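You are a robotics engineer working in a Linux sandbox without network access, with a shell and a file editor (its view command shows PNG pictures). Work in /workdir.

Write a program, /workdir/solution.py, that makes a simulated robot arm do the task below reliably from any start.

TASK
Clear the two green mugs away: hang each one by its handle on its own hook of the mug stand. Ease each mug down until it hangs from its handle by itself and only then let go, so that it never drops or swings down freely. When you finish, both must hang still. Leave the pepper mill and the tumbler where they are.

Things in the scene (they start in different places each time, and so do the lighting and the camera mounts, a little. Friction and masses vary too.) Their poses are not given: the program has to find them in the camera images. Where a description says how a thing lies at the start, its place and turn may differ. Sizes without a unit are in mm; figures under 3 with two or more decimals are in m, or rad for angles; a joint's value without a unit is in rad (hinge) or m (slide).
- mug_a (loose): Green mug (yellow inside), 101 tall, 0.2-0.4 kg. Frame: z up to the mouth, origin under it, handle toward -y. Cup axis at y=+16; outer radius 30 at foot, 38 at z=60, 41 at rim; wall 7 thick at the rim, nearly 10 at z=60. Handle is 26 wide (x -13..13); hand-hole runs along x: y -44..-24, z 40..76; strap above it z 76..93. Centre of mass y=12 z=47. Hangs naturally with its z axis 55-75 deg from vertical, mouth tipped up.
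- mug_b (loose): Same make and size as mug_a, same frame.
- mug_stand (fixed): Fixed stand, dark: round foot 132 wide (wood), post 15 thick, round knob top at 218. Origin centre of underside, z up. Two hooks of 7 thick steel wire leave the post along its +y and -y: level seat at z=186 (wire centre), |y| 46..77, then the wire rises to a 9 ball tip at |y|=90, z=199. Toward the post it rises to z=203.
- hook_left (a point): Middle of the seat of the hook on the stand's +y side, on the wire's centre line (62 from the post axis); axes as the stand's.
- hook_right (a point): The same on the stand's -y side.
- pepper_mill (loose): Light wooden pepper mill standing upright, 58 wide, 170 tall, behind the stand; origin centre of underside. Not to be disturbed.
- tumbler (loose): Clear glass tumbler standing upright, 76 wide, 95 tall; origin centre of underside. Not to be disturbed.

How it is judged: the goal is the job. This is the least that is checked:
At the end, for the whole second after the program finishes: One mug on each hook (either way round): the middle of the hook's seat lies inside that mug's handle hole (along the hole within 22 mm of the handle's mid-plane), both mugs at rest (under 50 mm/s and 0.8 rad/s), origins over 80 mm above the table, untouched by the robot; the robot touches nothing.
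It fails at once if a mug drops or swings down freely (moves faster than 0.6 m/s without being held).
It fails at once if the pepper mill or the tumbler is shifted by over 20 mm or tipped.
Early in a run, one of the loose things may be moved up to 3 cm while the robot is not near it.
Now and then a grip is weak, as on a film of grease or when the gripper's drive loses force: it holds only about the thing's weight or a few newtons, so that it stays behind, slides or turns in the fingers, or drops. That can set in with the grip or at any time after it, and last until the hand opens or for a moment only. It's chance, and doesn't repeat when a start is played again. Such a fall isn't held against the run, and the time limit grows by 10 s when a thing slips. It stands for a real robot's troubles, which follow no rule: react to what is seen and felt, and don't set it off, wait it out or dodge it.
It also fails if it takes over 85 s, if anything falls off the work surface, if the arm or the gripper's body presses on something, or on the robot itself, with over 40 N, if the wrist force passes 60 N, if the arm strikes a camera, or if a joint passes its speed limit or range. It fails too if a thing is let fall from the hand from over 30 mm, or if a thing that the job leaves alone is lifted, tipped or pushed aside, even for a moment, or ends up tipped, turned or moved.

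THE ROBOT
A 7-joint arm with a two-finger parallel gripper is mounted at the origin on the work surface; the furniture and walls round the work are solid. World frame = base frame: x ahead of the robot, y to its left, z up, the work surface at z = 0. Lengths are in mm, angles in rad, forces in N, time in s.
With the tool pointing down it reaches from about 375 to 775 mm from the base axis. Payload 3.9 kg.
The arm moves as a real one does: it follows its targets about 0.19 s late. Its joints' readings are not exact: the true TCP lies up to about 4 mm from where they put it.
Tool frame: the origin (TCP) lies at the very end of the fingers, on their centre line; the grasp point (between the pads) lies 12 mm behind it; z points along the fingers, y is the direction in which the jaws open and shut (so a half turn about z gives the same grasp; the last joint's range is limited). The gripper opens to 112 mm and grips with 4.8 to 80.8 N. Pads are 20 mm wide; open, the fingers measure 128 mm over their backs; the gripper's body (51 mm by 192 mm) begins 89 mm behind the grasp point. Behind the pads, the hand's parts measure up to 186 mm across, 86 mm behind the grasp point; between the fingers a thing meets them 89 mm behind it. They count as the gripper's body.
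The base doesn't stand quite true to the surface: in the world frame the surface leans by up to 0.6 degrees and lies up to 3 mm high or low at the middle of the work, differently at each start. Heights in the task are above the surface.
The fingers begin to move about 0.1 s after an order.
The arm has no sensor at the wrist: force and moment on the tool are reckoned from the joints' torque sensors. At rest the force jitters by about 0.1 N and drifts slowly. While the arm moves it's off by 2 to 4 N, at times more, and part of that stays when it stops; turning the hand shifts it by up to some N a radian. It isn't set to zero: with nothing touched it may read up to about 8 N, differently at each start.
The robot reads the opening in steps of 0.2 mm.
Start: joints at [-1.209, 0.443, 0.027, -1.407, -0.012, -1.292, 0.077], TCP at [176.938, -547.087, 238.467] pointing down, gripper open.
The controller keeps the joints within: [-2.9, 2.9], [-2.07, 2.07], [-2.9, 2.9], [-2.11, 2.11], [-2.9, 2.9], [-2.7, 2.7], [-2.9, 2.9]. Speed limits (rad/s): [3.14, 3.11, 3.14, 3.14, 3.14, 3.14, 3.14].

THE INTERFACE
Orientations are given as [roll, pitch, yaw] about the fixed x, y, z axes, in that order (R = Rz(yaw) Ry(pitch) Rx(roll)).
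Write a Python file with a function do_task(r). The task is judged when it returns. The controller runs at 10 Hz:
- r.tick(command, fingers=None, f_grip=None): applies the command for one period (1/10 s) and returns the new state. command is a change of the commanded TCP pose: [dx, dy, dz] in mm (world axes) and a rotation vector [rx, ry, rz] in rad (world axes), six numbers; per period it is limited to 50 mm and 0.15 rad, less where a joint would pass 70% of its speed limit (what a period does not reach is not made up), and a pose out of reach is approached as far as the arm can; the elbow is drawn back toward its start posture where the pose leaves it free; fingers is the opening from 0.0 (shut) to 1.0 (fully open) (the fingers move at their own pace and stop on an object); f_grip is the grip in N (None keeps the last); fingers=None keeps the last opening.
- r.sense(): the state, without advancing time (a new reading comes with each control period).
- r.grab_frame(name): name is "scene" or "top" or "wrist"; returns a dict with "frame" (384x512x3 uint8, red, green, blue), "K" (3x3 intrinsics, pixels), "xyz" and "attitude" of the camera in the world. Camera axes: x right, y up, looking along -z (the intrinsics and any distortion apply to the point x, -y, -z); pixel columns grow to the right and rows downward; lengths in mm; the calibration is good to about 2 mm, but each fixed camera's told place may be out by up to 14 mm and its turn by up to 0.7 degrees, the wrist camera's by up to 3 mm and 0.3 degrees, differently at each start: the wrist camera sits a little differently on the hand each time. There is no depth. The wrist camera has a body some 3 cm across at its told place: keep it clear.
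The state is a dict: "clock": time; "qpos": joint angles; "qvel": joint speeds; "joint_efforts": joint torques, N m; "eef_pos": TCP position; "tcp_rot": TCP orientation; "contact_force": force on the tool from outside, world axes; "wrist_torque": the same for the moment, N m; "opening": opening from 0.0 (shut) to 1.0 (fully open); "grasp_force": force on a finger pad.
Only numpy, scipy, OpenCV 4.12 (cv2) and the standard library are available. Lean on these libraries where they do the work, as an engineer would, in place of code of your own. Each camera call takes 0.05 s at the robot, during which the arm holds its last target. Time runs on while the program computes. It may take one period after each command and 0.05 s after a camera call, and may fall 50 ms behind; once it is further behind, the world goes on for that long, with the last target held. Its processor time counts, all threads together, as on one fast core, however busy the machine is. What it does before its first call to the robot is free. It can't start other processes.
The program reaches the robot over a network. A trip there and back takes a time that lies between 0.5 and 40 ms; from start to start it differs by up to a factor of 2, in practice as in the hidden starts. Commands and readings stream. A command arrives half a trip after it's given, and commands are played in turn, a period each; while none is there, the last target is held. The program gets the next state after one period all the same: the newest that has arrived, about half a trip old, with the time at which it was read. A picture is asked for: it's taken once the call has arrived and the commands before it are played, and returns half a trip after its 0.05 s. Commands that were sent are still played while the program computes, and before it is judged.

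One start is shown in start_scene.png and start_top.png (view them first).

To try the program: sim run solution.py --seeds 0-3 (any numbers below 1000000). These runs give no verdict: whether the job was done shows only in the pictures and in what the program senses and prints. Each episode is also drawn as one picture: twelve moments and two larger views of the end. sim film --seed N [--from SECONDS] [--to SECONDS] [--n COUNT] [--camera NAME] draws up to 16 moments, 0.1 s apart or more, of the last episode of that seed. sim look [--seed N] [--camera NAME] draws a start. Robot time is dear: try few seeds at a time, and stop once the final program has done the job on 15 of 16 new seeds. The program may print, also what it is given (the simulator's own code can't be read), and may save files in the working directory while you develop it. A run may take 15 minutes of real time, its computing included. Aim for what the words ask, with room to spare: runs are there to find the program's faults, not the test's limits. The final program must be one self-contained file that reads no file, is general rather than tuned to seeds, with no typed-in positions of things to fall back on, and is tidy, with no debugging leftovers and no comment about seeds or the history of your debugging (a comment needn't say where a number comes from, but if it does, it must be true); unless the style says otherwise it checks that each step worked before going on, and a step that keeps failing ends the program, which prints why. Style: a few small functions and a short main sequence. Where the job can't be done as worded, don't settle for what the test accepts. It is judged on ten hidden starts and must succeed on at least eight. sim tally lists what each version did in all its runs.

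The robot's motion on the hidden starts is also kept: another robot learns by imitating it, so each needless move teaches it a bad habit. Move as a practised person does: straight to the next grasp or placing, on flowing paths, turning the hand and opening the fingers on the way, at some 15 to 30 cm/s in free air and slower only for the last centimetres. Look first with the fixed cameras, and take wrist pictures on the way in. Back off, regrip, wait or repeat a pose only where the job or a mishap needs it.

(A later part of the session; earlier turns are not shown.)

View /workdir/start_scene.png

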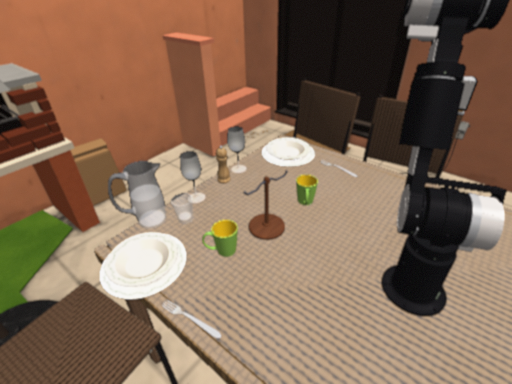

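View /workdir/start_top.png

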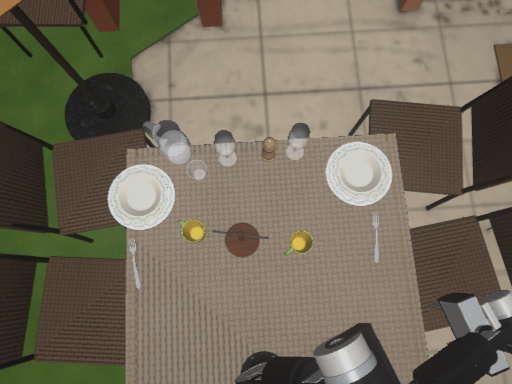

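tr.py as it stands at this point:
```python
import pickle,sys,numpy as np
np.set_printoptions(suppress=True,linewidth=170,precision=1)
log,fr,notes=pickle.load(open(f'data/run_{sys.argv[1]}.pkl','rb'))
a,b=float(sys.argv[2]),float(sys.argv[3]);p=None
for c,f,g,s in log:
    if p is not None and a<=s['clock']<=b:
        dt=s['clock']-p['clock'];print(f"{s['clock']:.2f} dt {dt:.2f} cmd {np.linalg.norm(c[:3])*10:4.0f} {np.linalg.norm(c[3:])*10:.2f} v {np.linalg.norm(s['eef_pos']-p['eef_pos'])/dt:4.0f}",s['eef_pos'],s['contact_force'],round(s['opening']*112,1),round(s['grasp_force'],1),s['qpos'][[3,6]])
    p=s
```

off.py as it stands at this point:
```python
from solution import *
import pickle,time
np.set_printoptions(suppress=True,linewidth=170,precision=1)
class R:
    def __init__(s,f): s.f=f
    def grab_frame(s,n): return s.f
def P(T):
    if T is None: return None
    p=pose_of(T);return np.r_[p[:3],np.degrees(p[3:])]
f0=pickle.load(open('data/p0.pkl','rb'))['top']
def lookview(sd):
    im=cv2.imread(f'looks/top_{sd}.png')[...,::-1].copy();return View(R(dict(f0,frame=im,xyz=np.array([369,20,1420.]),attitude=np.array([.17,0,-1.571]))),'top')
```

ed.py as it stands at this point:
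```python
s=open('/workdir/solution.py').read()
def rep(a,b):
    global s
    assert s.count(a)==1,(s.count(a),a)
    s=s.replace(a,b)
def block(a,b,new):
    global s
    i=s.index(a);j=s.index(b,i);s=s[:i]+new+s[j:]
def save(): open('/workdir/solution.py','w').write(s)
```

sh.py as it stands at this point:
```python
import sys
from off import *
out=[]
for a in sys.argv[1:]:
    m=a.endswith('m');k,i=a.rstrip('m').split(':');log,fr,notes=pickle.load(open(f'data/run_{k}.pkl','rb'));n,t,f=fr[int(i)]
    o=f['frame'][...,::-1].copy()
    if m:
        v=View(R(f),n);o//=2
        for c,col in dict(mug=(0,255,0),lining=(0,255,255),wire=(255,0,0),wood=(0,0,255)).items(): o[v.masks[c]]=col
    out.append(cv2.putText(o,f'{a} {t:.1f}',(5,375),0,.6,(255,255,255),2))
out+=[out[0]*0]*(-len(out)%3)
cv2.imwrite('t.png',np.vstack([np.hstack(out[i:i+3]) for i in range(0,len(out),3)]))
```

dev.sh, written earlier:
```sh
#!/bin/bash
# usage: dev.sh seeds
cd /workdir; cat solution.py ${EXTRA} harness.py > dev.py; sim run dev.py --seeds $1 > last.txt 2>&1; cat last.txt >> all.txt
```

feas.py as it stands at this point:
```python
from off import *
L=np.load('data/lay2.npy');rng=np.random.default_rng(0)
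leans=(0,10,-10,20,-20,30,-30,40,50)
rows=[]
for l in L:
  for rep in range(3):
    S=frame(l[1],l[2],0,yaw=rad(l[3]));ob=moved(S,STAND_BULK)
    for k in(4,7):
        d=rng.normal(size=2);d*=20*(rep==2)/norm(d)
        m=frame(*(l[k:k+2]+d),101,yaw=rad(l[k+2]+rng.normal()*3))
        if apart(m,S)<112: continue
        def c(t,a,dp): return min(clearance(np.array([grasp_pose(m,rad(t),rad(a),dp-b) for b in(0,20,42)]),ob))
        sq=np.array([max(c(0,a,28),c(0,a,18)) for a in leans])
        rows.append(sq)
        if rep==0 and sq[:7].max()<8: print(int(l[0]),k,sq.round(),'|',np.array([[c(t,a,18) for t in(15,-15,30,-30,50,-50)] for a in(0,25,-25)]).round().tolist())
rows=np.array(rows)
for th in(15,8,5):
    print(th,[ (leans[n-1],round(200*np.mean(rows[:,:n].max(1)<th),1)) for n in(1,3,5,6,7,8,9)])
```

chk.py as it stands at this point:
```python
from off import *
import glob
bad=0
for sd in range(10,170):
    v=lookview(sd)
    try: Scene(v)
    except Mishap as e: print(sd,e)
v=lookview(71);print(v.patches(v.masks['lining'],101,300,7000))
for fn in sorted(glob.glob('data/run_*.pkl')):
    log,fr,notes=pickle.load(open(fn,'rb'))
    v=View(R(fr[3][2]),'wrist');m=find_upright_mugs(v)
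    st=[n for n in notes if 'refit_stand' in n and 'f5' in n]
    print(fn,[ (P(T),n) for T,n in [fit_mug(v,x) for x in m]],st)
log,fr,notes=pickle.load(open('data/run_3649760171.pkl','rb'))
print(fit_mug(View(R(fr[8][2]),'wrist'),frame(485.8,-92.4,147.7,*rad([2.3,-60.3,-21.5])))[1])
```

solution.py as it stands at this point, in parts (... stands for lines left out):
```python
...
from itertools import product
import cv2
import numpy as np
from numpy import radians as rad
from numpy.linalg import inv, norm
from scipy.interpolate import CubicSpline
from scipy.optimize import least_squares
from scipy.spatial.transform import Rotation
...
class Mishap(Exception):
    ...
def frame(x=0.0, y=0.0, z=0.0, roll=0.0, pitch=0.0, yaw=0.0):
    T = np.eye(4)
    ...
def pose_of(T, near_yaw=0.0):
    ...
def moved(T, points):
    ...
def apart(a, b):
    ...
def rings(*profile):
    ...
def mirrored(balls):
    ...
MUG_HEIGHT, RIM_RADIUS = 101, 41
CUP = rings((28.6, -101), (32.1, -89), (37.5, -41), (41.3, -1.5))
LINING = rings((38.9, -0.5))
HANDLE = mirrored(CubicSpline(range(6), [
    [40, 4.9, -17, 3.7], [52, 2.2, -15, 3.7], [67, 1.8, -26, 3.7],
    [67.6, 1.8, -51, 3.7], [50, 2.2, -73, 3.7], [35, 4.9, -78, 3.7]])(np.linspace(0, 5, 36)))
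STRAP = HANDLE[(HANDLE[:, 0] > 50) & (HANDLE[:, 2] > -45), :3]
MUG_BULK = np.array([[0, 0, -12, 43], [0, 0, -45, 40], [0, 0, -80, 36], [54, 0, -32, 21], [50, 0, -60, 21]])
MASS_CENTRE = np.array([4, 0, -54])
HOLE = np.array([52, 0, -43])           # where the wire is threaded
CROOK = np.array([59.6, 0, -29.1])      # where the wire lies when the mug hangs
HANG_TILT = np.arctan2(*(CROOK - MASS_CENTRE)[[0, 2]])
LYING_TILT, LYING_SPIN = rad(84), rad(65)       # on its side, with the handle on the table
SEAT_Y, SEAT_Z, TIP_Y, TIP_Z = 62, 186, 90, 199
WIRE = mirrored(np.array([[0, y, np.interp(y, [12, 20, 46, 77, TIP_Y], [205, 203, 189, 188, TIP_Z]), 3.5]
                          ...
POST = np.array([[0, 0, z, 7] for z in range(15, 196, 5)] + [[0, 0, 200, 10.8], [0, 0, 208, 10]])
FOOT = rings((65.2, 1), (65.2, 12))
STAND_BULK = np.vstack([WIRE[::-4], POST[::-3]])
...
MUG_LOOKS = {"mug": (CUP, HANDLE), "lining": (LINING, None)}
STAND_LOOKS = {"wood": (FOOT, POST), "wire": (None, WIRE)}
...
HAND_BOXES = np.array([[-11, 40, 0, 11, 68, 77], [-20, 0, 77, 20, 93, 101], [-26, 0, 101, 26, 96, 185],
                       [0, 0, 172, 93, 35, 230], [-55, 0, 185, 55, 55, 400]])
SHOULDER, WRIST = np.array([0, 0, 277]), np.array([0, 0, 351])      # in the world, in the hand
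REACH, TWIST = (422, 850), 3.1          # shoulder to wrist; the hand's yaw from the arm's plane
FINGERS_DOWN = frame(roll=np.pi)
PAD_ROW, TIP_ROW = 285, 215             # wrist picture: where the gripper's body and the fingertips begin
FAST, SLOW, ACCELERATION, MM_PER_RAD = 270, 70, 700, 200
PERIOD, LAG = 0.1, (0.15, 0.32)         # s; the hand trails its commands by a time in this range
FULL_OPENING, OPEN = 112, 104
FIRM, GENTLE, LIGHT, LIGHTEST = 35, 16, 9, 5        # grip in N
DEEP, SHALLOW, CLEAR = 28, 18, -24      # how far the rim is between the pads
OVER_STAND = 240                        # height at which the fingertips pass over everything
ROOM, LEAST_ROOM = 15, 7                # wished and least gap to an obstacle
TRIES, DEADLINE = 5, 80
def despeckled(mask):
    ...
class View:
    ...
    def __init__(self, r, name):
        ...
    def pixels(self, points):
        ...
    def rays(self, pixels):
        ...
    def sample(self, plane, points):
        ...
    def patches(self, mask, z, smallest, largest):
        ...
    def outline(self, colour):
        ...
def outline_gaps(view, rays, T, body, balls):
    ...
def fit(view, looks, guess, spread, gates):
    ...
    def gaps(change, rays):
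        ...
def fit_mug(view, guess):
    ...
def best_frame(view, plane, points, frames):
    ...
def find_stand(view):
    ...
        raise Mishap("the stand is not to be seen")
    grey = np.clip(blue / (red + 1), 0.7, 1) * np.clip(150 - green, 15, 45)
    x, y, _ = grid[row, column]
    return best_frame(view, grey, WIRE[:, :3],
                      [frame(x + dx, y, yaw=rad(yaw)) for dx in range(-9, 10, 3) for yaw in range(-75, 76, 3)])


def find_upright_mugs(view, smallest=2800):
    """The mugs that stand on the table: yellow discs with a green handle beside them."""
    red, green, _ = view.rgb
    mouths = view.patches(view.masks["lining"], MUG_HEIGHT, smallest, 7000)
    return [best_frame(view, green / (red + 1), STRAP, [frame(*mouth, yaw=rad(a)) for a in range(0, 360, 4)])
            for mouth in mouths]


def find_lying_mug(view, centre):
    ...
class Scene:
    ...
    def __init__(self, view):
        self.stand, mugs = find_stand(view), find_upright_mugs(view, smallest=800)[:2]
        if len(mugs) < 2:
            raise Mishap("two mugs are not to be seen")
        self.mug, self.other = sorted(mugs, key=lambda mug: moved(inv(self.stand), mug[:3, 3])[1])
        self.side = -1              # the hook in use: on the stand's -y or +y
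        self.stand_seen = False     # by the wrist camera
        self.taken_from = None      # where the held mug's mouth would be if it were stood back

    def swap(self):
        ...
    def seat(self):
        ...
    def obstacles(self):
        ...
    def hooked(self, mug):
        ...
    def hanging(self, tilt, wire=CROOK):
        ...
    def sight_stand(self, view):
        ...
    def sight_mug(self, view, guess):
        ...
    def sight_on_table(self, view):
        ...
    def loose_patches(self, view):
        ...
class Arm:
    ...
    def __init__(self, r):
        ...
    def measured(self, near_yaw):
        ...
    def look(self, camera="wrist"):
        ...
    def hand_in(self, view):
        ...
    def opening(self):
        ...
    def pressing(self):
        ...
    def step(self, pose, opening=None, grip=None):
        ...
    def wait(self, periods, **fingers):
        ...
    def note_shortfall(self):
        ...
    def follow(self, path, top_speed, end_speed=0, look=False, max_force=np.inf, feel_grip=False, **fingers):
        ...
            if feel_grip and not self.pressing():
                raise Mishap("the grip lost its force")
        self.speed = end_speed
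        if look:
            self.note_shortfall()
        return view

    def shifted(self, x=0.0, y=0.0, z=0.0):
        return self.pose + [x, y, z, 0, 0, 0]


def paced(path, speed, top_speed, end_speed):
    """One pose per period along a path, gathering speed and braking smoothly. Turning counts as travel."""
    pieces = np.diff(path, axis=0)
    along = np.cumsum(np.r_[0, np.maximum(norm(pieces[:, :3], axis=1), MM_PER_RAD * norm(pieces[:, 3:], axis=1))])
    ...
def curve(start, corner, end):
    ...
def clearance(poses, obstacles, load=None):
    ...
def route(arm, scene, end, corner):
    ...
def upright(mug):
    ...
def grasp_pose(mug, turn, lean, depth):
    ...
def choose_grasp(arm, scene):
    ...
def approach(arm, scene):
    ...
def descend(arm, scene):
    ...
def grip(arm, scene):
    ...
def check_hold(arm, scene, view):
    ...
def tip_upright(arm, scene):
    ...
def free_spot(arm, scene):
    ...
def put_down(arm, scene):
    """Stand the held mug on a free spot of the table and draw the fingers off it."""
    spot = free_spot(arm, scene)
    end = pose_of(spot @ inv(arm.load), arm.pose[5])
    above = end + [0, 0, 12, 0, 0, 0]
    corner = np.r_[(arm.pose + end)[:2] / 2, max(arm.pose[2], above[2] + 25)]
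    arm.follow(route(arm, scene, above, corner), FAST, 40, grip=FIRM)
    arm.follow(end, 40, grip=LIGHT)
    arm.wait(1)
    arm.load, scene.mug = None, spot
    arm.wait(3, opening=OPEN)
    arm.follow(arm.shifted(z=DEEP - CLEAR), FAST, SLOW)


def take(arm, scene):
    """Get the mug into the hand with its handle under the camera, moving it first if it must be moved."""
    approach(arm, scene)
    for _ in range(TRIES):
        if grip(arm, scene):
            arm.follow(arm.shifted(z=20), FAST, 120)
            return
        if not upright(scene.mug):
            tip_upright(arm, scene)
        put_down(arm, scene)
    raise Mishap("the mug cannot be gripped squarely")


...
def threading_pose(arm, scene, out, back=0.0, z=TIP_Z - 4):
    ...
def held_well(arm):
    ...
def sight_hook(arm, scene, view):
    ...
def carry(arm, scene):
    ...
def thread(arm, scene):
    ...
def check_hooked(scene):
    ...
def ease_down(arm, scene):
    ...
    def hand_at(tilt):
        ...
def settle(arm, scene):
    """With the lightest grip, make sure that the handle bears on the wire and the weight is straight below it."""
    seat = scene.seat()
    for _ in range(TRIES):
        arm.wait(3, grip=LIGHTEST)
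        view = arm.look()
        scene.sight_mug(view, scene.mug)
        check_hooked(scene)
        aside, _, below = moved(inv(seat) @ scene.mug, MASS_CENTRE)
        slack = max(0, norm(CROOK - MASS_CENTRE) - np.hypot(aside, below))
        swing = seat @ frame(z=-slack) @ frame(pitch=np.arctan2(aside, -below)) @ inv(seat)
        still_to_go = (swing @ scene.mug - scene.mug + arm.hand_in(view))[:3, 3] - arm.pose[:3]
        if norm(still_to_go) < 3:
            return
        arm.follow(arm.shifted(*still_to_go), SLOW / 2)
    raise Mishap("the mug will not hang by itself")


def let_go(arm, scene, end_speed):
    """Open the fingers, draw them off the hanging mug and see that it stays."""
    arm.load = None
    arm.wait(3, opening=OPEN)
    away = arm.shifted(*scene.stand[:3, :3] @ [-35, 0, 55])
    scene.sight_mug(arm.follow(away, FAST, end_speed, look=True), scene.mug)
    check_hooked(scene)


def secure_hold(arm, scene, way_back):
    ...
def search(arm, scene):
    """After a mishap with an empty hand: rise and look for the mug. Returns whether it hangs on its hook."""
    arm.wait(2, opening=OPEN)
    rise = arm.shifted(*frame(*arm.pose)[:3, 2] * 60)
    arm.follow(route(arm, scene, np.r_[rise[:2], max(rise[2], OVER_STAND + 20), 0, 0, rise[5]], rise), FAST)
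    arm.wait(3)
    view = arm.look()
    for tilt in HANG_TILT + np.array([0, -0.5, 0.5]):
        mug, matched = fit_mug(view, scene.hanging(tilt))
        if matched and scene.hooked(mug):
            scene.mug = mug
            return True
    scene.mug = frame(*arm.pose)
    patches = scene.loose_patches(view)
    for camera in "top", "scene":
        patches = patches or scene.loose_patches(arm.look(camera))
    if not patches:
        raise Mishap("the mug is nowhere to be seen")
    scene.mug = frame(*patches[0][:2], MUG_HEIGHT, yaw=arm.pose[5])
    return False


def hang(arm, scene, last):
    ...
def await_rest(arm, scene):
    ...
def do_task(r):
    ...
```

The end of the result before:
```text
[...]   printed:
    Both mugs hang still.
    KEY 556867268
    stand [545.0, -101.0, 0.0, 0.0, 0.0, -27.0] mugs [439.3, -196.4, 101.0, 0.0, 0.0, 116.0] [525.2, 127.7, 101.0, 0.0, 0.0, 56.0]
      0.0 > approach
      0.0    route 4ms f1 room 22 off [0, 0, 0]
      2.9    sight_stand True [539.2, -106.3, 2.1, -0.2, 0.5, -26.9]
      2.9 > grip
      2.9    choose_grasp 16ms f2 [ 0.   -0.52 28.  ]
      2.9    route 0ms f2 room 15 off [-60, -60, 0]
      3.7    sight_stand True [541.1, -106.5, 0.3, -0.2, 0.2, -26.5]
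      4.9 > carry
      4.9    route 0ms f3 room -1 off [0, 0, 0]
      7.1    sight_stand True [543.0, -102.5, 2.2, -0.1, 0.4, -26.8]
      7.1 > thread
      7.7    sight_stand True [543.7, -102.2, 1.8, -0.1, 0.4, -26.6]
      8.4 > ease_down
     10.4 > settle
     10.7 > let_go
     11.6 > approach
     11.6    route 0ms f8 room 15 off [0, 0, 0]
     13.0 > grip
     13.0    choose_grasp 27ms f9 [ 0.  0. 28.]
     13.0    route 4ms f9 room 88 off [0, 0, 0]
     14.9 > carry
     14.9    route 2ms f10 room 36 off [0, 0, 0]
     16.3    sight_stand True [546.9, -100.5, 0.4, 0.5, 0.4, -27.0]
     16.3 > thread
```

```bash
cd /workdir; python3 tr.py 556867268 3.8 5.6 | cut -c1-120; python3 tr.py 919497545 4.2 5.8 | cut -c1-120; python3 - <<'EOF'
from off import *
log,fr,n=pickle.load(open('data/run_2966641117.pkl','rb'));out=[]
for v in (View(R(fr[1][2]),'top'),lookview(71)):
    r,g,b=v.rgb;c=np.s_[205:265,310:370]
    o=np.dstack([b,g,r]).clip(0,255).astype(np.uint8)
    m=o//2;m[v.masks['lining']]=(0,255,255);m[v.masks['glaze']]=(0,255,0)
    e=np.dstack([np.clip((g-.48*r-.67*b+14)*8,0,255)]*3).astype(np.uint8)
    q=np.dstack([np.clip((g/(r+1)-.85)*800,0,255)]*3).astype(np.uint8)
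    out.append(np.hstack([cv2.resize(x[c],None,fx=6,fy=6,interpolation=0) for x in(o,m,e,q)]))
    print([P(x) for x in find_upright_mugs(v,800)])
cv2.imwrite('t.png',np.vstack(out))
EOF
```

View /workdir/t.png

```text
3.83 dt 0.10 cmd   82 0.03 v   90 [ 440.5 -223.9  129.1] [4.6 3.  1.6] 104.0 0.0 [-1.5 -2.5]
3.93 dt 0.10 cmd   82 0.02 v  105 [ 443.8 -215.7  123.5] [4.7 4.  1.5] 104.0 0.0 [-1.5 -2.5]
4.03 dt 0.10 cmd   82 0.01 v   86 [ 445.4 -208.8  118.6] [4.7 2.8 0.9] 104.0 0.0 [-1.5 -2.5]
4.13 dt 0.10 cmd   82 0.01 v   89 [ 443.4 -204.5  111.1] [4.7 3.3 1.4] 104.0 0.0 [-1.5 -2.5]
4.23 dt 0.10 cmd   82 0.01 v   91 [ 440.8 -200.5  103.3] [3.9 4.4 2.5] 104.0 0.0 [-1.5 -2.5]
4.33 dt 0.10 cmd   55 0.01 v   88 [ 438.6 -196.5   95.7] [4.2 4.4 2.8] 104.0 0.0 [-1.5 -2.5]
4.43 dt 0.10 cmd    0 0.00 v   75 [ 436.7 -193.1   89.3] [4.  2.8 1.2] 104.0 0.0 [-1.5 -2.5]
4.53 dt 0.10 cmd    0 0.00 v   43 [ 435.6 -191.2   85.5] [3.9 2.3 1.2] 97.1 0.0 [-1.5 -2.5]
4.63 dt 0.10 cmd    0 0.00 v   15 [ 435.5 -190.5   84.2] [5.6 4.3 4. ] 85.5 1.2 [-1.5 -2.5]
4.73 dt 0.10 cmd    0 0.00 v    4 [ 435.4 -190.2   84. ] [5.  0.9 9.4] 80.5 15.7 [-1.5 -2.5]
4.83 dt 0.10 cmd   67 0.00 v    4 [ 435.2 -189.9   84. ] [ 6.   0.1 15.3] 80.5 15.6 [-1.5 -2.5]
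4.93 dt 0.10 cmd  133 0.00 v    4 [ 435.  -189.6   84.1] [5.1 1.1 6.3] 80.5 15.8 [-1.5 -2.5]
5.03 dt 0.10 cmd   78 0.93 v   40 [ 432.7 -188.5   87.3] [ 2.5  2.7 -4.1] 80.3 34.8 [-1.5 -2.5]
5.13 dt 0.10 cmd  105 1.28 v  107 [ 434.7 -188.9   97.8] [ 5.1  2.9 -1.8] 80.3 34.8 [-1.5 -2.5]
5.23 dt 0.10 cmd  104 1.33 v  120 [ 435.8 -190.5  109.6] [ 3.8  2.8 -1.7] 80.3 34.8 [-1.5 -2.5]
5.33 dt 0.10 cmd  100 1.33 v  106 [ 435.6 -192.2  120.1] [ 5.1  3.4 -1.8] 80.3 34.8 [-1.6 -2.4]
5.43 dt 0.10 cmd   95 1.33 v  104 [ 435.6 -193.7  130.3] [ 5.4  4.9 -2.2] 80.3 34.8 [-1.6 -2.3]
5.53 dt 0.10 cmd   90 1.33 v  101 [ 435.8 -195.2  140.3] [ 2.8  2.2 -2. ] 80.3 34.8 [-1.6 -2.2]
4.23 dt 0.10 cmd   81 0.01 v   88 [ 541.5 -231.   112.3] [0.3 6.  3.1] 104.0 0.0 [-1.  -2.5]
4.33 dt 0.10 cmd   78 0.01 v   96 [ 538.2 -227.   104.2] [0.  6.3 3.5] 104.0 0.0 [-1.1 -2.5]
4.43 dt 0.10 cmd   30 0.00 v   90 [ 535.4 -223.3   96.5] [-0.8  6.   2.8] 104.0 0.0 [-1.1 -2.5]
4.53 dt 0.10 cmd    0 0.00 v   66 [ 533.1 -220.7   90.9] [-0.3  4.5  2.2] 104.0 0.0 [-1.1 -2.5]
4.63 dt 0.10 cmd    0 0.00 v   31 [ 532.2 -219.6   88.2] [-1.7  4.   3.1] 97.1 0.0 [-1.1 -2.5]
4.73 dt 0.10 cmd    0 0.00 v   10 [ 532.  -219.2   87.3] [-1.   3.9  3.3] 85.5 0.0 [-1.1 -2.5]
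4.83 dt 0.10 cmd    0 0.00 v    7 [ 531.5 -218.7   87.1] [ 1.5  2.1 14.4] 80.7 15.9 [-1.1 -2.5]
4.93 dt 0.10 cmd   67 0.00 v    8 [ 530.9 -218.3   87.1] [ 0.8  2.5 12.7] 80.7 15.9 [-1.1 -2.6]
5.03 dt 0.10 cmd  133 0.00 v    5 [ 530.6 -218.    87.4] [-1.5  4.3 -1.1] 80.7 16.0 [-1.1 -2.6]
5.13 dt 0.10 cmd   82 0.95 v   65 [ 531.2 -218.    93.9] [-0.4  5.8 -0.7] 80.3 35.0 [-1.1 -2.6]
5.23 dt 0.10 cmd  109 1.29 v  118 [ 532.9 -217.8  105.5] [-0.7  7.   2.1] 80.3 35.0 [-1.1 -2.5]
5.33 dt 0.10 cmd  109 1.34 v  115 [ 535.4 -216.5  116.6] [0.4 6.8 0.1] 80.3 35.0 [-1.1 -2.5]
5.43 dt 0.10 cmd  104 1.34 v  108 [ 536.5 -216.6  127.4] [1.4 6.2 1.3] 80.3 35.0 [-1.2 -2.4]
5.53 dt 0.10 cmd   99 1.34 v  109 [ 537.3 -217.9  138.2] [ 0.2  6.4 -0.1] 80.3 35.0 [-1.2 -2.3]
5.63 dt 0.10 cmd   93 1.34 v  110 [ 537.6 -221.1  148.7] [-0.5  6.6  0.4] 80.3 35.0 [-1.3 -2.2]
5.73 dt 0.10 cmd   88 1.34 v  104 [ 537.8 -224.5  158.5] [ 1.7  5.5 -0.4] 80.3 35.0 [-1.3 -2.1]
[array([416.6, 269. , 101. ,   0. ,   0. ,  88. ]), array([ 470.3, -290.6,  101. ,    0. ,    0. ,  -92. ])]
[array([443. , 271.9, 101. ,   0. ,   0. ,  88. ]), array([ 492.1, -282.3,  101. ,    0. ,    0. ,  -60. ])]
```

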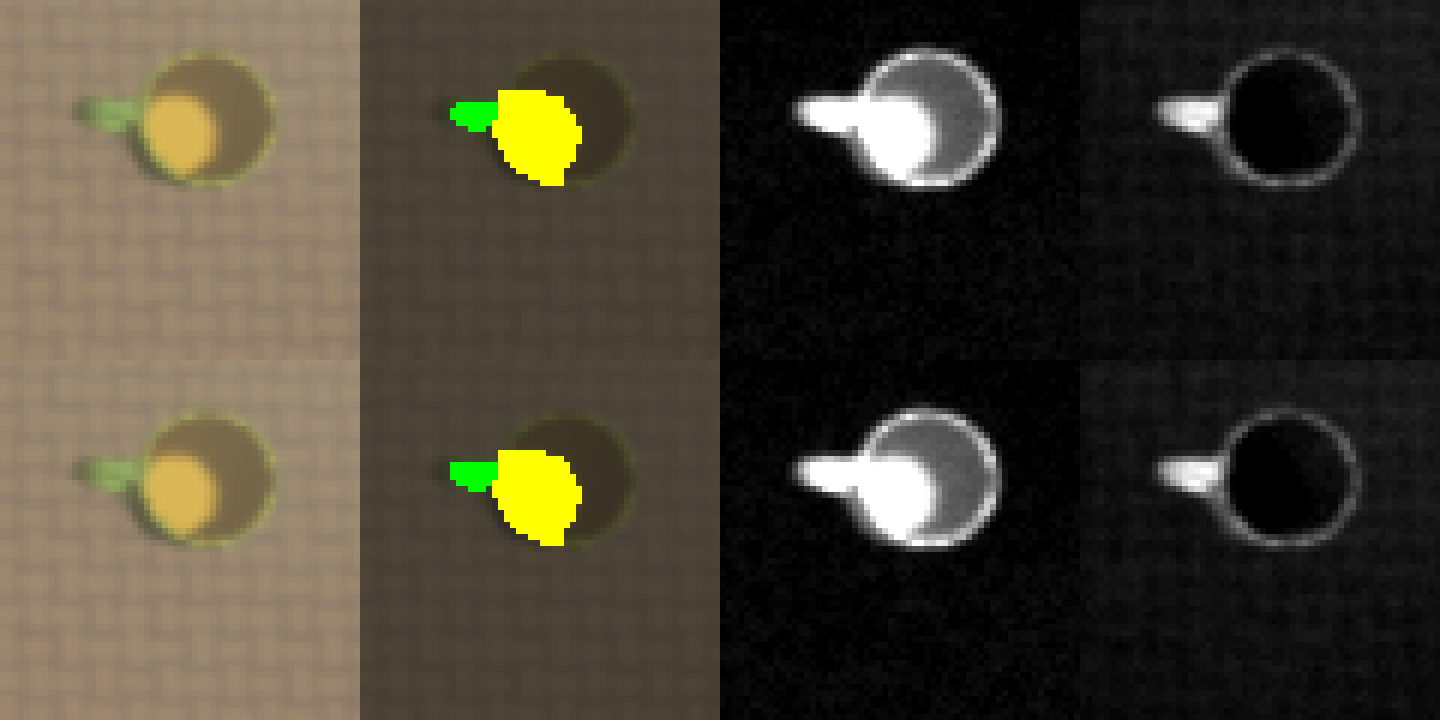

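```bash
cd /workdir; export OMP_NUM_THREADS=1 OPENBLAS_NUM_THREADS=1; python3 - <<'EOF'
from ed import *
block("def find_upright_mugs","    return [best_frame",'''def find_upright_mugs(view):
    """The mugs that stand on the table: yellow discs, which sheen may pale in part, with a green handle beside."""
    red, green, blue = view.rgb
    nearby = cv2.dilate(view.masks["lining"].view(np.uint8), None, iterations=10) > 0
    yellow = nearby & ~view.masks["glaze"] & (green > 0.48 * red + 0.67 * blue - 7) & (green > 1.3 * blue)
    mouths = view.patches(yellow, MUG_HEIGHT, 2800, 7500)
''')
rep("find_upright_mugs(view, smallest=800)[:2]","find_upright_mugs(view)[:2]")
rep('''            arm.follow(arm.shifted(z=20), FAST, 120)''','''            arm.follow(arm.drawn_back(20), FAST, 120)''')
rep("    rise = arm.shifted(*frame(*arm.pose)[:3, 2] * 60)","    rise = arm.drawn_back(60)")
rep("arm.follow(arm.shifted(z=DEEP - CLEAR), FAST, SLOW)","arm.follow(arm.drawn_back(DEEP - CLEAR), FAST, SLOW)")
rep('''    def shifted(self, x=0.0, y=0.0, z=0.0):
        return self.pose + [x, y, z, 0, 0, 0]
''','''    def shifted(self, offset):
        return self.pose + np.r_[offset, 0, 0, 0]

    def drawn_back(self, distance):
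        return self.shifted(frame(*self.pose)[:3, 2] * distance)
''')
rep("arm.shifted(*still_to_go)","arm.shifted(still_to_go)")
rep("arm.shifted(*scene.stand[:3, :3] @","arm.shifted(scene.stand[:3, :3] @")
save()
EOF
cat > chk.py <<'EOF'
from off import *
import glob,re
L={int(l[0]):l for l in np.load('data/lay2.npy')};E=[]
for sd in range(10,170):
    v=lookview(sd);n=len(find_upright_mugs(v));s=Scene(v);y=[P(s.mug)[5],P(s.other)[5]]
    if n!=2 or not all(15<a<165 for a in y): print(sd,n,y)
    if sd in L: E.append(np.r_[P(s.mug)[[0,1,5]],P(s.other)[[0,1,5]]]-L[sd][4:])
print(np.abs(E).max(0),np.std(E,0))
D=[]
for fn in glob.glob('data/run_*.pkl'):
    log,fr,notes=pickle.load(open(fn,'rb'));s=Scene(View(R(fr[1][2]),'top'));last=None
    for k,l in enumerate(notes):
        m=re.search(r'choose_grasp \d+ms f(\d+)',l)
        if m and 'grip' in notes[k-1] and 'put_down' not in ' '.join(notes[k-4:k]):
            t=eval(re.search(r'n\d+ (\[.*?\])',next(x for x in notes[k:] if 'fit_mug' in x))[1])
            if t[2]<80: continue
            ms=find_upright_mugs(View(R(fr[int(m[1])][2]),'wrist'));w=min(ms,key=lambda T:norm(T[:2,3]-t[:2]));tp=min((s.mug,s.other),key=lambda T:norm(T[:2,3]-t[:2]))
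            D.append([*(P(w)-t)[[0,1,5]],*(P(tp)-t)[[0,1,5]]])
print(len(D),np.percentile(np.abs(D),[50,90,100],axis=0))
EOF
python3 chk.py
```

```text
[1.  1.  4.  0.8 1.5 4. ] [0.3 0.4 1.1 0.4 0.4 1. ]
42 [[ 0.5  0.5  1.   9.2  8.6  1.6]
 [ 1.4  1.5  2.2 22.  27.   3.4]
 [27.4  6.7 11.  36.4 43.1 11. ]]
```

```bash
cd /workdir; export OMP_NUM_THREADS=1 OPENBLAS_NUM_THREADS=1; cat >> chk.py <<'EOF'
print(np.array([d for d in D if max(np.abs(d[:3]))>4]))
EOF
sed -i 's/D.append(\[\*(P(w)-t)\[\[0,1,5\]\],/D.append([*(P(w)-t)[[0,1,5]],int(fn[9:-4]),int(m[1]),/' chk.py; python3 chk.py | tail -4; sim run solution.py --seeds 1000-1007 2>&1 | sed 's/(forces smoothed.*limit)//' | grep -v "printed:"
```

```text
42 [[5.3e-01 5.4e-01 1.0e+00 2.0e+09 9.0e+00 9.2e+00 8.6e+00 1.6e+00]
 [1.4e+00 1.5e+00 2.2e+00 3.6e+09 1.0e+01 2.2e+01 2.7e+01 3.4e+00]
 [2.7e+01 6.7e+00 1.1e+01 4.0e+09 1.4e+01 3.6e+01 4.3e+01 1.1e+01]]
[[2.7e+01 6.7e+00 1.1e+01 3.0e+09 2.0e+00 1.0e+01 1.2e+01 1.1e+01]]
seed 1000: ran (22.61 s)
  peaks : {'wrist_N': 9.75, 'joint_speed': 0.45}
    Both mugs hang still.
seed 1001: ran (20.25 s)
  peaks : {'wrist_N': 7.97, 'joint_speed': 0.31}
    Both mugs hang still.
seed 1002: ran (22.16 s)
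  peaks : {'wrist_N': 10.36, 'joint_speed': 0.42}
    Both mugs hang still.
seed 1003: ran (21.22 s)
  peaks : {'wrist_N': 12.5, 'joint_speed': 0.42}
    Both mugs hang still.
seed 1004: ran (25.33 s)
  peaks : {'wrist_N': 9.52, 'joint_speed': 0.44}
    At 4.2 s the grip lost its force.
    At 4.4 s the mug slipped out of the fingers.
    Both mugs hang still.
seed 1005: ran (20.92 s)
  peaks : {'wrist_N': 7.62, 'joint_speed': 0.38}
    Both mugs hang still.
seed 1006: ran (21.67 s)
  peaks : {'wrist_N': 10.97, 'joint_speed': 0.44}
    Both mugs hang still.
seed 1007: ran (21.02 s)
  peaks : {'wrist_N': 6.18, 'joint_speed': 0.48}
    Both mugs hang still.
seed 1000 drawn, picture: /workdir/pics/film_47_1000.png
seed 1001 drawn, picture: /workdir/pics/film_47_1001.png
seed 1002 drawn, picture: /workdir/pics/film_47_1002.png
seed 1003 drawn, picture: /workdir/pics/film_47_1003.png
seed 1004 drawn, picture: /workdir/pics/film_47_1004.png
seed 1005 drawn, picture: /workdir/pics/film_47_1005.png
seed 1006 drawn, picture: /workdir/pics/film_47_1006.png
seed 1007 drawn, picture: /workdir/pics/film_47_1007.png
8 run
```

```bash
cd /workdir; sim run solution.py --seeds 1008-1015 2>&1 | sed 's/(forces smoothed.*limit)//' | grep -v "printed:\|drawn"; python3 - <<'EOF'
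import cv2,glob,numpy as np
o=[]
for s in range(1000,1016):
    im=cv2.imread(sorted(glob.glob(f'pics/film_*_{s}.png'))[-1])
    a=cv2.resize(im[675:1045,0:600],(300,185),interpolation=cv2.INTER_AREA);b=im[790:975,770:1000]
    o.append(cv2.putText(np.hstack([a,b]),str(s),(4,180),0,.6,(255,255,255),2))
o+=[o[0]*0]*2
cv2.imwrite('t.png',np.vstack([np.hstack(o[i:i+3]) for i in range(0,18,3)]))
EOF
sim tally | tail -5
```

View /workdir/t.png

```text
seed 1008: ran (28.36 s)
  peaks : {'wrist_N': 6.88, 'joint_speed': 0.3}
    At 4.1 s the fingers did not close firmly on the mug.
    At 8.3 s the grip lost its force.
    At 8.5 s the mug slipped out of the fingers.
    Both mugs hang still.
seed 1009: ran (20.5 s)
  peaks : {'wrist_N': 10.87, 'joint_speed': 0.42}
    Both mugs hang still.
seed 1010: ran (21.57 s)
  peaks : {'wrist_N': 8.0, 'joint_speed': 0.43}
    Both mugs hang still.
seed 1011: ran (23.21 s)
  peaks : {'wrist_N': 9.69, 'joint_speed': 0.47}
    Both mugs hang still.
seed 1012: ran (24.02 s)
  peaks : {'wrist_N': 42.0, 'joint_speed': 0.51}
    At 3.7 s the way was blocked.
    Both mugs hang still.
seed 1013: ran (21.1 s)
  peaks : {'wrist_N': 7.02, 'joint_speed': 0.42}
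    Both mugs hang still.
seed 1014: ran (20.45 s)
  peaks : {'wrist_N': 10.08, 'joint_speed': 0.36}
    Both mugs hang still.
seed 1015: ran (24.99 s)
  peaks : {'wrist_N': 6.34, 'joint_speed': 0.51}
    Both mugs hang still.
8 run
version 8, dev.py: 1 runs, on seeds 203; peak wrist force 14 N, highest fall 1 mm, largest shift of a thing to be left alone 0 mm
version 9, dev.py: 1 runs, on seeds 204; peak wrist force 27 N, highest fall 6 mm, largest shift of a thing to be left alone 1 mm
version 10, dev.py: 8 runs, on seeds 11,49,56,84,91,94,117,164; peak wrist force 13 N, highest fall 1 mm, largest shift of a thing to be left alone 1 mm
version 11, dev.py: 4 runs, on seeds 10,16,71,164; peak wrist force 16 N, highest fall 0 mm, largest shift of a thing to be left alone 1 mm
version 12, solution.py as it stands: 16 runs, on seeds 1000-1015; peak wrist force 42 N, highest fall 0 mm, largest shift of a thing to be left alone 2 mm
```

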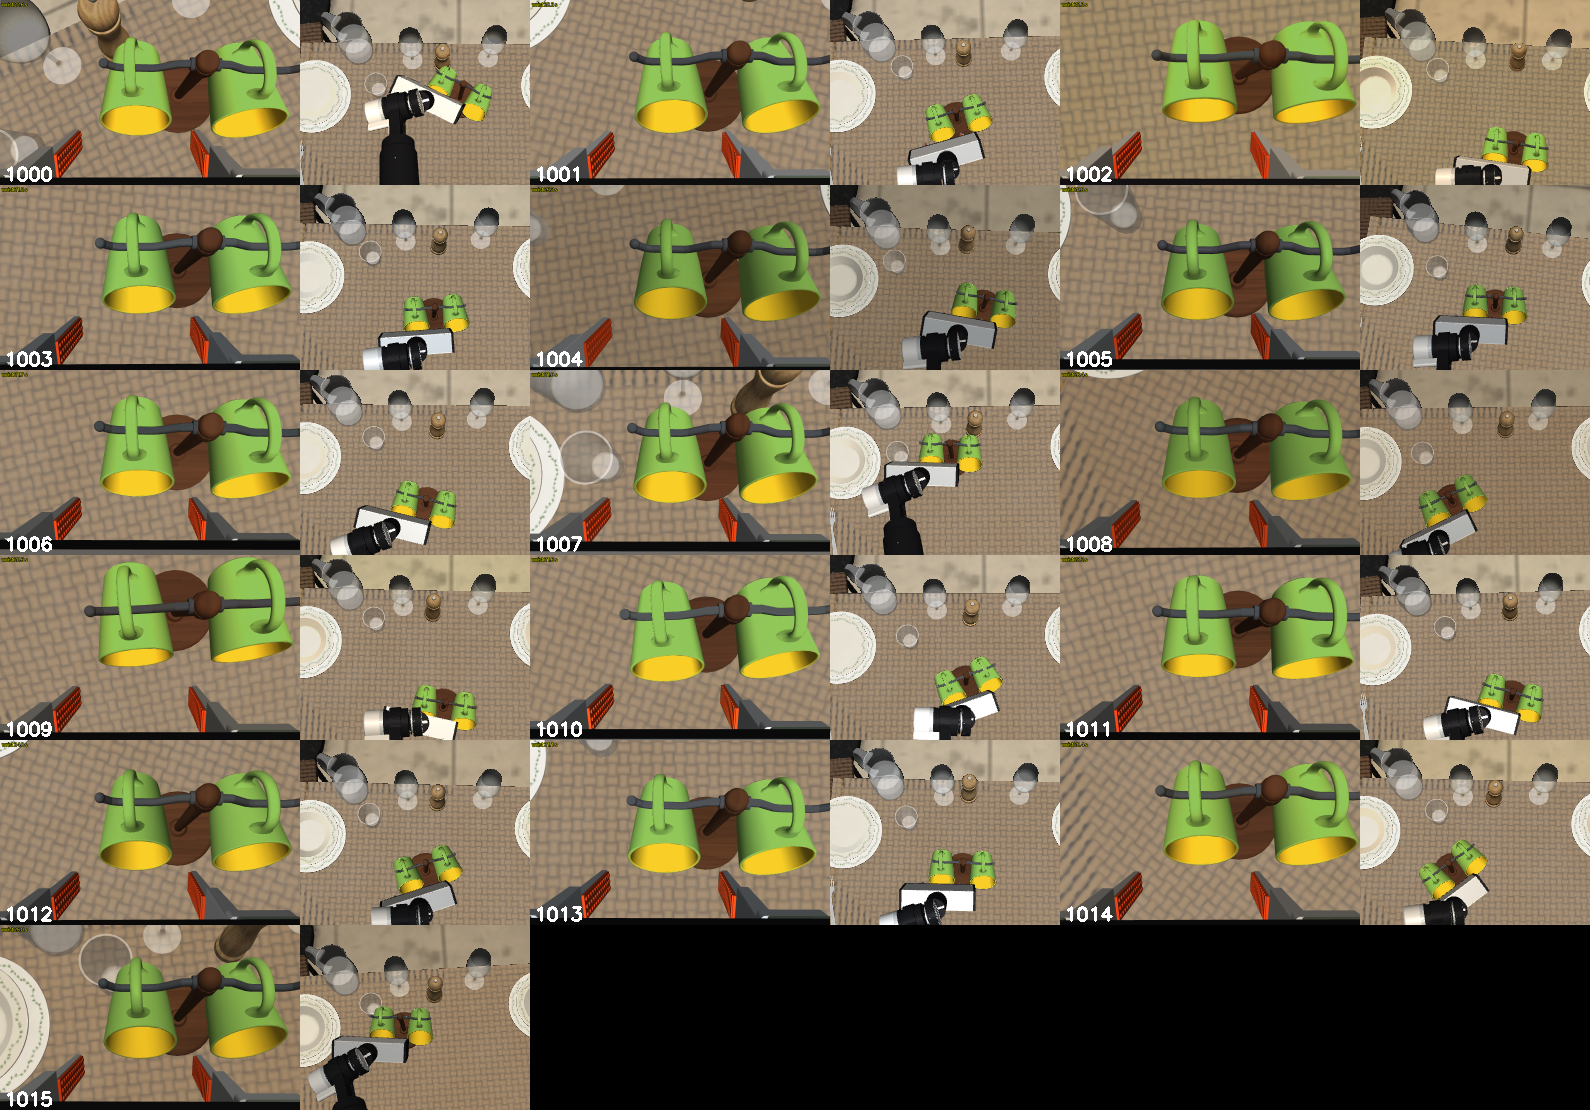

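```bash
cd /workdir; sim film --seed 1012 --from 2.2 --to 4.2 --n 12 --camera wrist; sim film --seed 1015 --from 19.5 --to 23.5 --n 12 --camera scene;  ./dev.sh 1012; head -24 last.txt | cut -c1-190; K=$(grep KEY last.txt | awk '{print $2}'); python3 tr.py $K 2 4.2 | cut -c1-120
```

```text
picture: /workdir/pics/part_3_1012.png
picture: /workdir/pics/part_4_1015.png
seed 1012: ran (26.2 s)
  peaks (forces smoothed over 0.04 s; joint_speed as a share of its limit): {'wrist_N': 42.0, 'joint_speed': 0.51}
  printed:
    At 3.7 s the way was blocked.
    Both mugs hang still.
    KEY 4272031370
    stand [581.0, 22.0, 0.0, 0.0, 0.0, 18.0] mugs [498.1, -265.9, 101.0, 0.0, 0.0, 76.0] [461.0, 358.1, 101.0, 0.0, 0.0, 56.0]
      0.0 > approach
      0.0    route 0ms f1 room 136 off [0, 0, 0]
      2.4    sight_stand False [581.0, 22.0, 0.0, 0.0, 0.0, 18.0]
      2.4 > grip
      2.4    choose_grasp 24ms f2 [ 0.  0. 28.]
      2.4    route 4ms f2 room 135 off [0, 0, 0]
      3.1    fit_mug 53ms f3 n684 [483.0, -263.9, 110.4, 0.5, 1.4, 75.7] hand [-1.1, 3.2, -52.5, 0.8, 1.5, -0.3] wire [247.0, -56.6, 82.1] com [-180.5, -177.1, -129.7]
      3.7 > search
      3.9    route 0ms f3 room 136 off [0, 0, 0]
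      5.1    fit_mug 16ms f4 n0 [551.7, -52.7, 143.5, -0.0, -65.9, 18.0] hand [221.9, -15.3, -116.2, -0.1, -65.8, -57.7] wire [59.6, -0.0, -29.1] com [-0.0, -0.0, -60.9]
      5.1    fit_mug 20ms f4 n0 [538.3, -57.1, 173.1, 0.0, -37.2, 18.0] hand [214.4, -3.3, -86.5, -0.1, -37.2, -57.8] wire [59.6, 0.0, -29.1] com [-29.2, 0.0, -53.5]
      5.1    fit_mug 12ms f4 n0 [577.0, -44.5, 124.3, -180.0, -85.5, -162.0] hand [236.0, -37.8, -135.4, -179.3, -85.5, 121.4] wire [59.6, -0.0, -29.1] com [29.2, 0.0, -53.5]
      5.1 > approach
      5.1    route 4ms f4 room 126 off [0, 0, 0]
      5.8    sight_stand False [581.0, 22.0, 0.0, 0.0, 0.0, 18.0]
      5.8 > grip
      5.8    choose_grasp 24ms f5 [ 0.  0. 28.]
2.01 dt 0.10 cmd  206 1.24 v  217 [ 430.5 -322.4  252.7] [ 2.6 -0.2 -0.9] 104.0 0.0 [-1.6 -1.3]
2.11 dt 0.10 cmd  175 1.05 v  214 [ 446.7 -308.5  250.8] [ 4.8  1.3 -3.2] 104.0 0.0 [-1.6 -1.3]
2.21 dt 0.10 cmd  144 0.86 v  199 [ 461.8 -295.7  248.8] [ 3.7 -1.2 -1.6] 104.0 0.0 [-1.6 -1.4]
2.38 dt 0.17 cmd  111 0.67 v  153 [ 480.9 -279.   245.7] [ 4.3 -0.1 -0.2] 104.0 0.0 [-1.5 -1.5]
2.48 dt 0.10 cmd  180 0.00 v   90 [ 487.6 -273.1  244.3] [ 3.5 -0.2  0.7] 104.0 0.0 [-1.5 -1.6]
2.58 dt 0.10 cmd  246 0.00 v  105 [ 494.9 -267.8  239. ] [3.8 2.1 0.5] 104.0 0.0 [-1.5 -1.6]
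2.67 dt 0.10 cmd  222 0.00 v  163 [ 495.  -265.4  222.9] [ 2.3  0.3 -1. ] 104.0 0.0 [-1.6 -1.6]
2.77 dt 0.10 cmd  186 0.00 v  209 [ 491.3 -264.8  202.3] [ 4.8  0.9 -2.1] 104.0 0.0 [-1.6 -1.6]
2.88 dt 0.10 cmd  149 0.00 v  204 [ 488.3 -264.2  182.1] [ 4.1  0.9 -1.7] 104.0 0.0 [-1.6 -1.6]
2.98 dt 0.10 cmd  111 0.00 v  180 [ 486.2 -263.7  164.3] [ 3.6 -1.7 -2.1] 104.0 0.0 [-1.7 -1.6]
3.13 dt 0.16 cmd   71 0.00 v  132 [ 484.  -263.6  143.5] [ 2.7  0.4 -2.3] 104.0 0.0 [-1.7 -1.6]
3.23 dt 0.10 cmd   81 0.02 v   85 [ 483.4 -264.   135.1] [3.1 1.  0.3] 104.0 0.0 [-1.7 -1.6]
3.33 dt 0.10 cmd   81 0.01 v   83 [ 483.1 -264.6  126.8] [ 2.9 -0.1 -1.1] 104.0 0.0 [-1.7 -1.6]
3.43 dt 0.10 cmd   81 0.01 v   86 [ 483.  -265.1  118.2] [ 3.9  0.6 -1. ] 104.0 0.0 [-1.7 -1.6]
3.53 dt 0.10 cmd   81 0.01 v   85 [ 483.  -265.4  109.7] [ 2.7  0.5 -1.6] 104.0 0.0 [-1.7 -1.6]
3.63 dt 0.10 cmd   77 0.01 v   81 [ 488.6 -266.3  103.9] [10.5  3.6 37. ] 104.0 19.4 [-1.7 -1.6]
3.73 dt 0.10 cmd  319 0.03 v   61 [ 493.3 -266.4  100. ] [ 8.7 -0.1 12. ] 104.2 6.3 [-1.7 -1.6]
3.83 dt 0.10 cmd    0 0.00 v  103 [ 483.3 -264.1   98.4] [ 3.8  0.3 -0.5] 104.0 1.3 [-1.7 -1.6]
3.93 dt 0.10 cmd    0 0.00 v   69 [ 479.8 -263.   104.3] [ 2.9  0.2 -0.7] 104.0 0.0 [-1.7 -1.6]
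4.03 dt 0.10 cmd   70 0.00 v   69 [ 481.1 -263.7  111. ] [ 4.8 -0.2 -1.8] 104.0 0.0 [-1.7 -1.6]
4.13 dt 0.10 cmd  140 0.00 v   59 [ 481.4 -263.9  116.9] [ 4.7  0.5 -1.2] 104.0 0.0 [-1.7 -1.7]
```

View /workdir/pics/part_3_1012.png

View /workdir/pics/part_4_1015.png

```bash
cd /workdir; sed -n 24,34p last.txt | cut -c1-190; python3 sh.py 4272031370:2 4272031370:3 4272031370:6 4272031370:7 4272031370:3m
```

View /workdir/t.png

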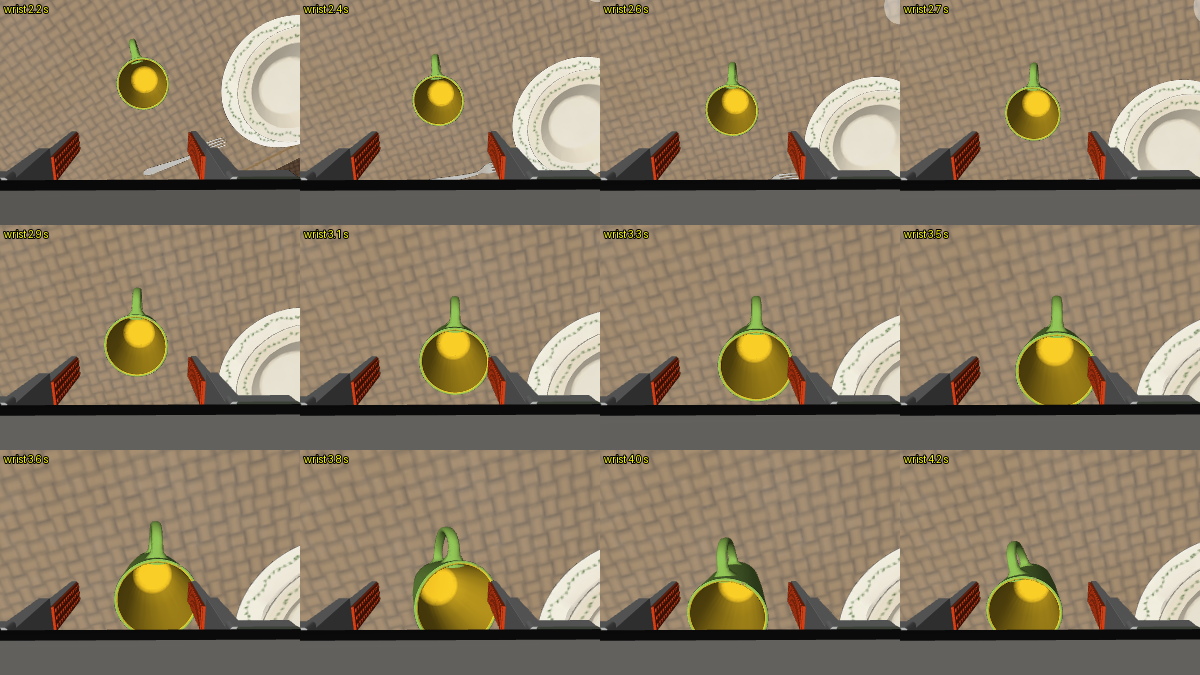

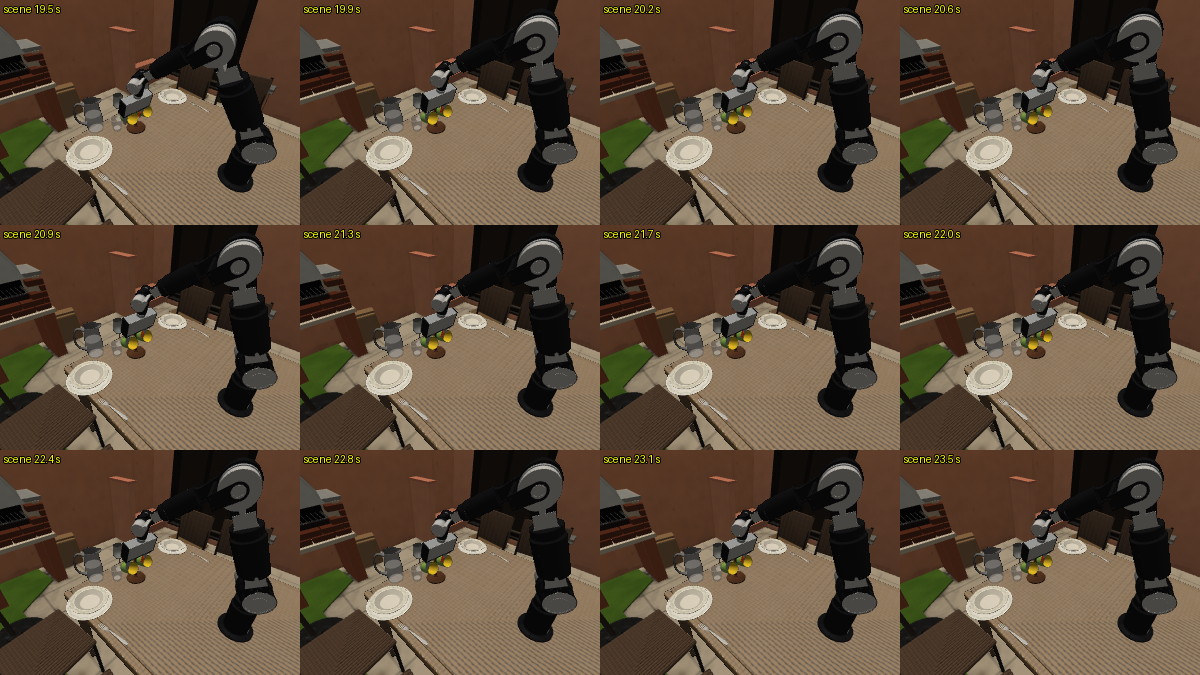

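```text
      5.8    choose_grasp 24ms f5 [ 0.  0. 28.]
      5.8    route 0ms f5 room 108 off [0, 0, 0]
      6.5    fit_mug 51ms f6 n674 [458.8, -291.2, 110.9, 0.2, 0.4, 89.3] hand [5.3, -1.8, -51.0, 0.6, 0.6, 5.8] wire [255.3, -138.2, 77.5] com [-212.1, -194.6, -129.1]
      7.7 > carry
      7.7    route 3ms f6 room 21 off [0, 0, 0]
      8.9    fit_mug 59ms f7 n560 [537.7, -176.1, 214.9, 4.1, 3.3, 34.9] hand [0.9, 2.3, 14.3, 4.2, 3.4, 2.9] wire [132.2, 76.7, -26.9] com [-102.6, -109.1, -25.1]
      8.9    sight_stand True [560.9, 24.0, 5.4, -1.0, -0.0, 19.3]
      8.9 > thread
      9.5    fit_mug 66ms f8 n567 [558.6, -120.6, 241.8, 4.5, 3.8, 20.1] hand [1.0, 2.2, 14.6, 4.4, 3.9, 3.1] wire [54.0, 72.3, -51.7] com [-49.4, -72.6, -5.8]
      9.5    sight_stand True [562.4, 24.9, 5.1, -0.7, -0.0, 19.3]
     10.2 > ease_down
```

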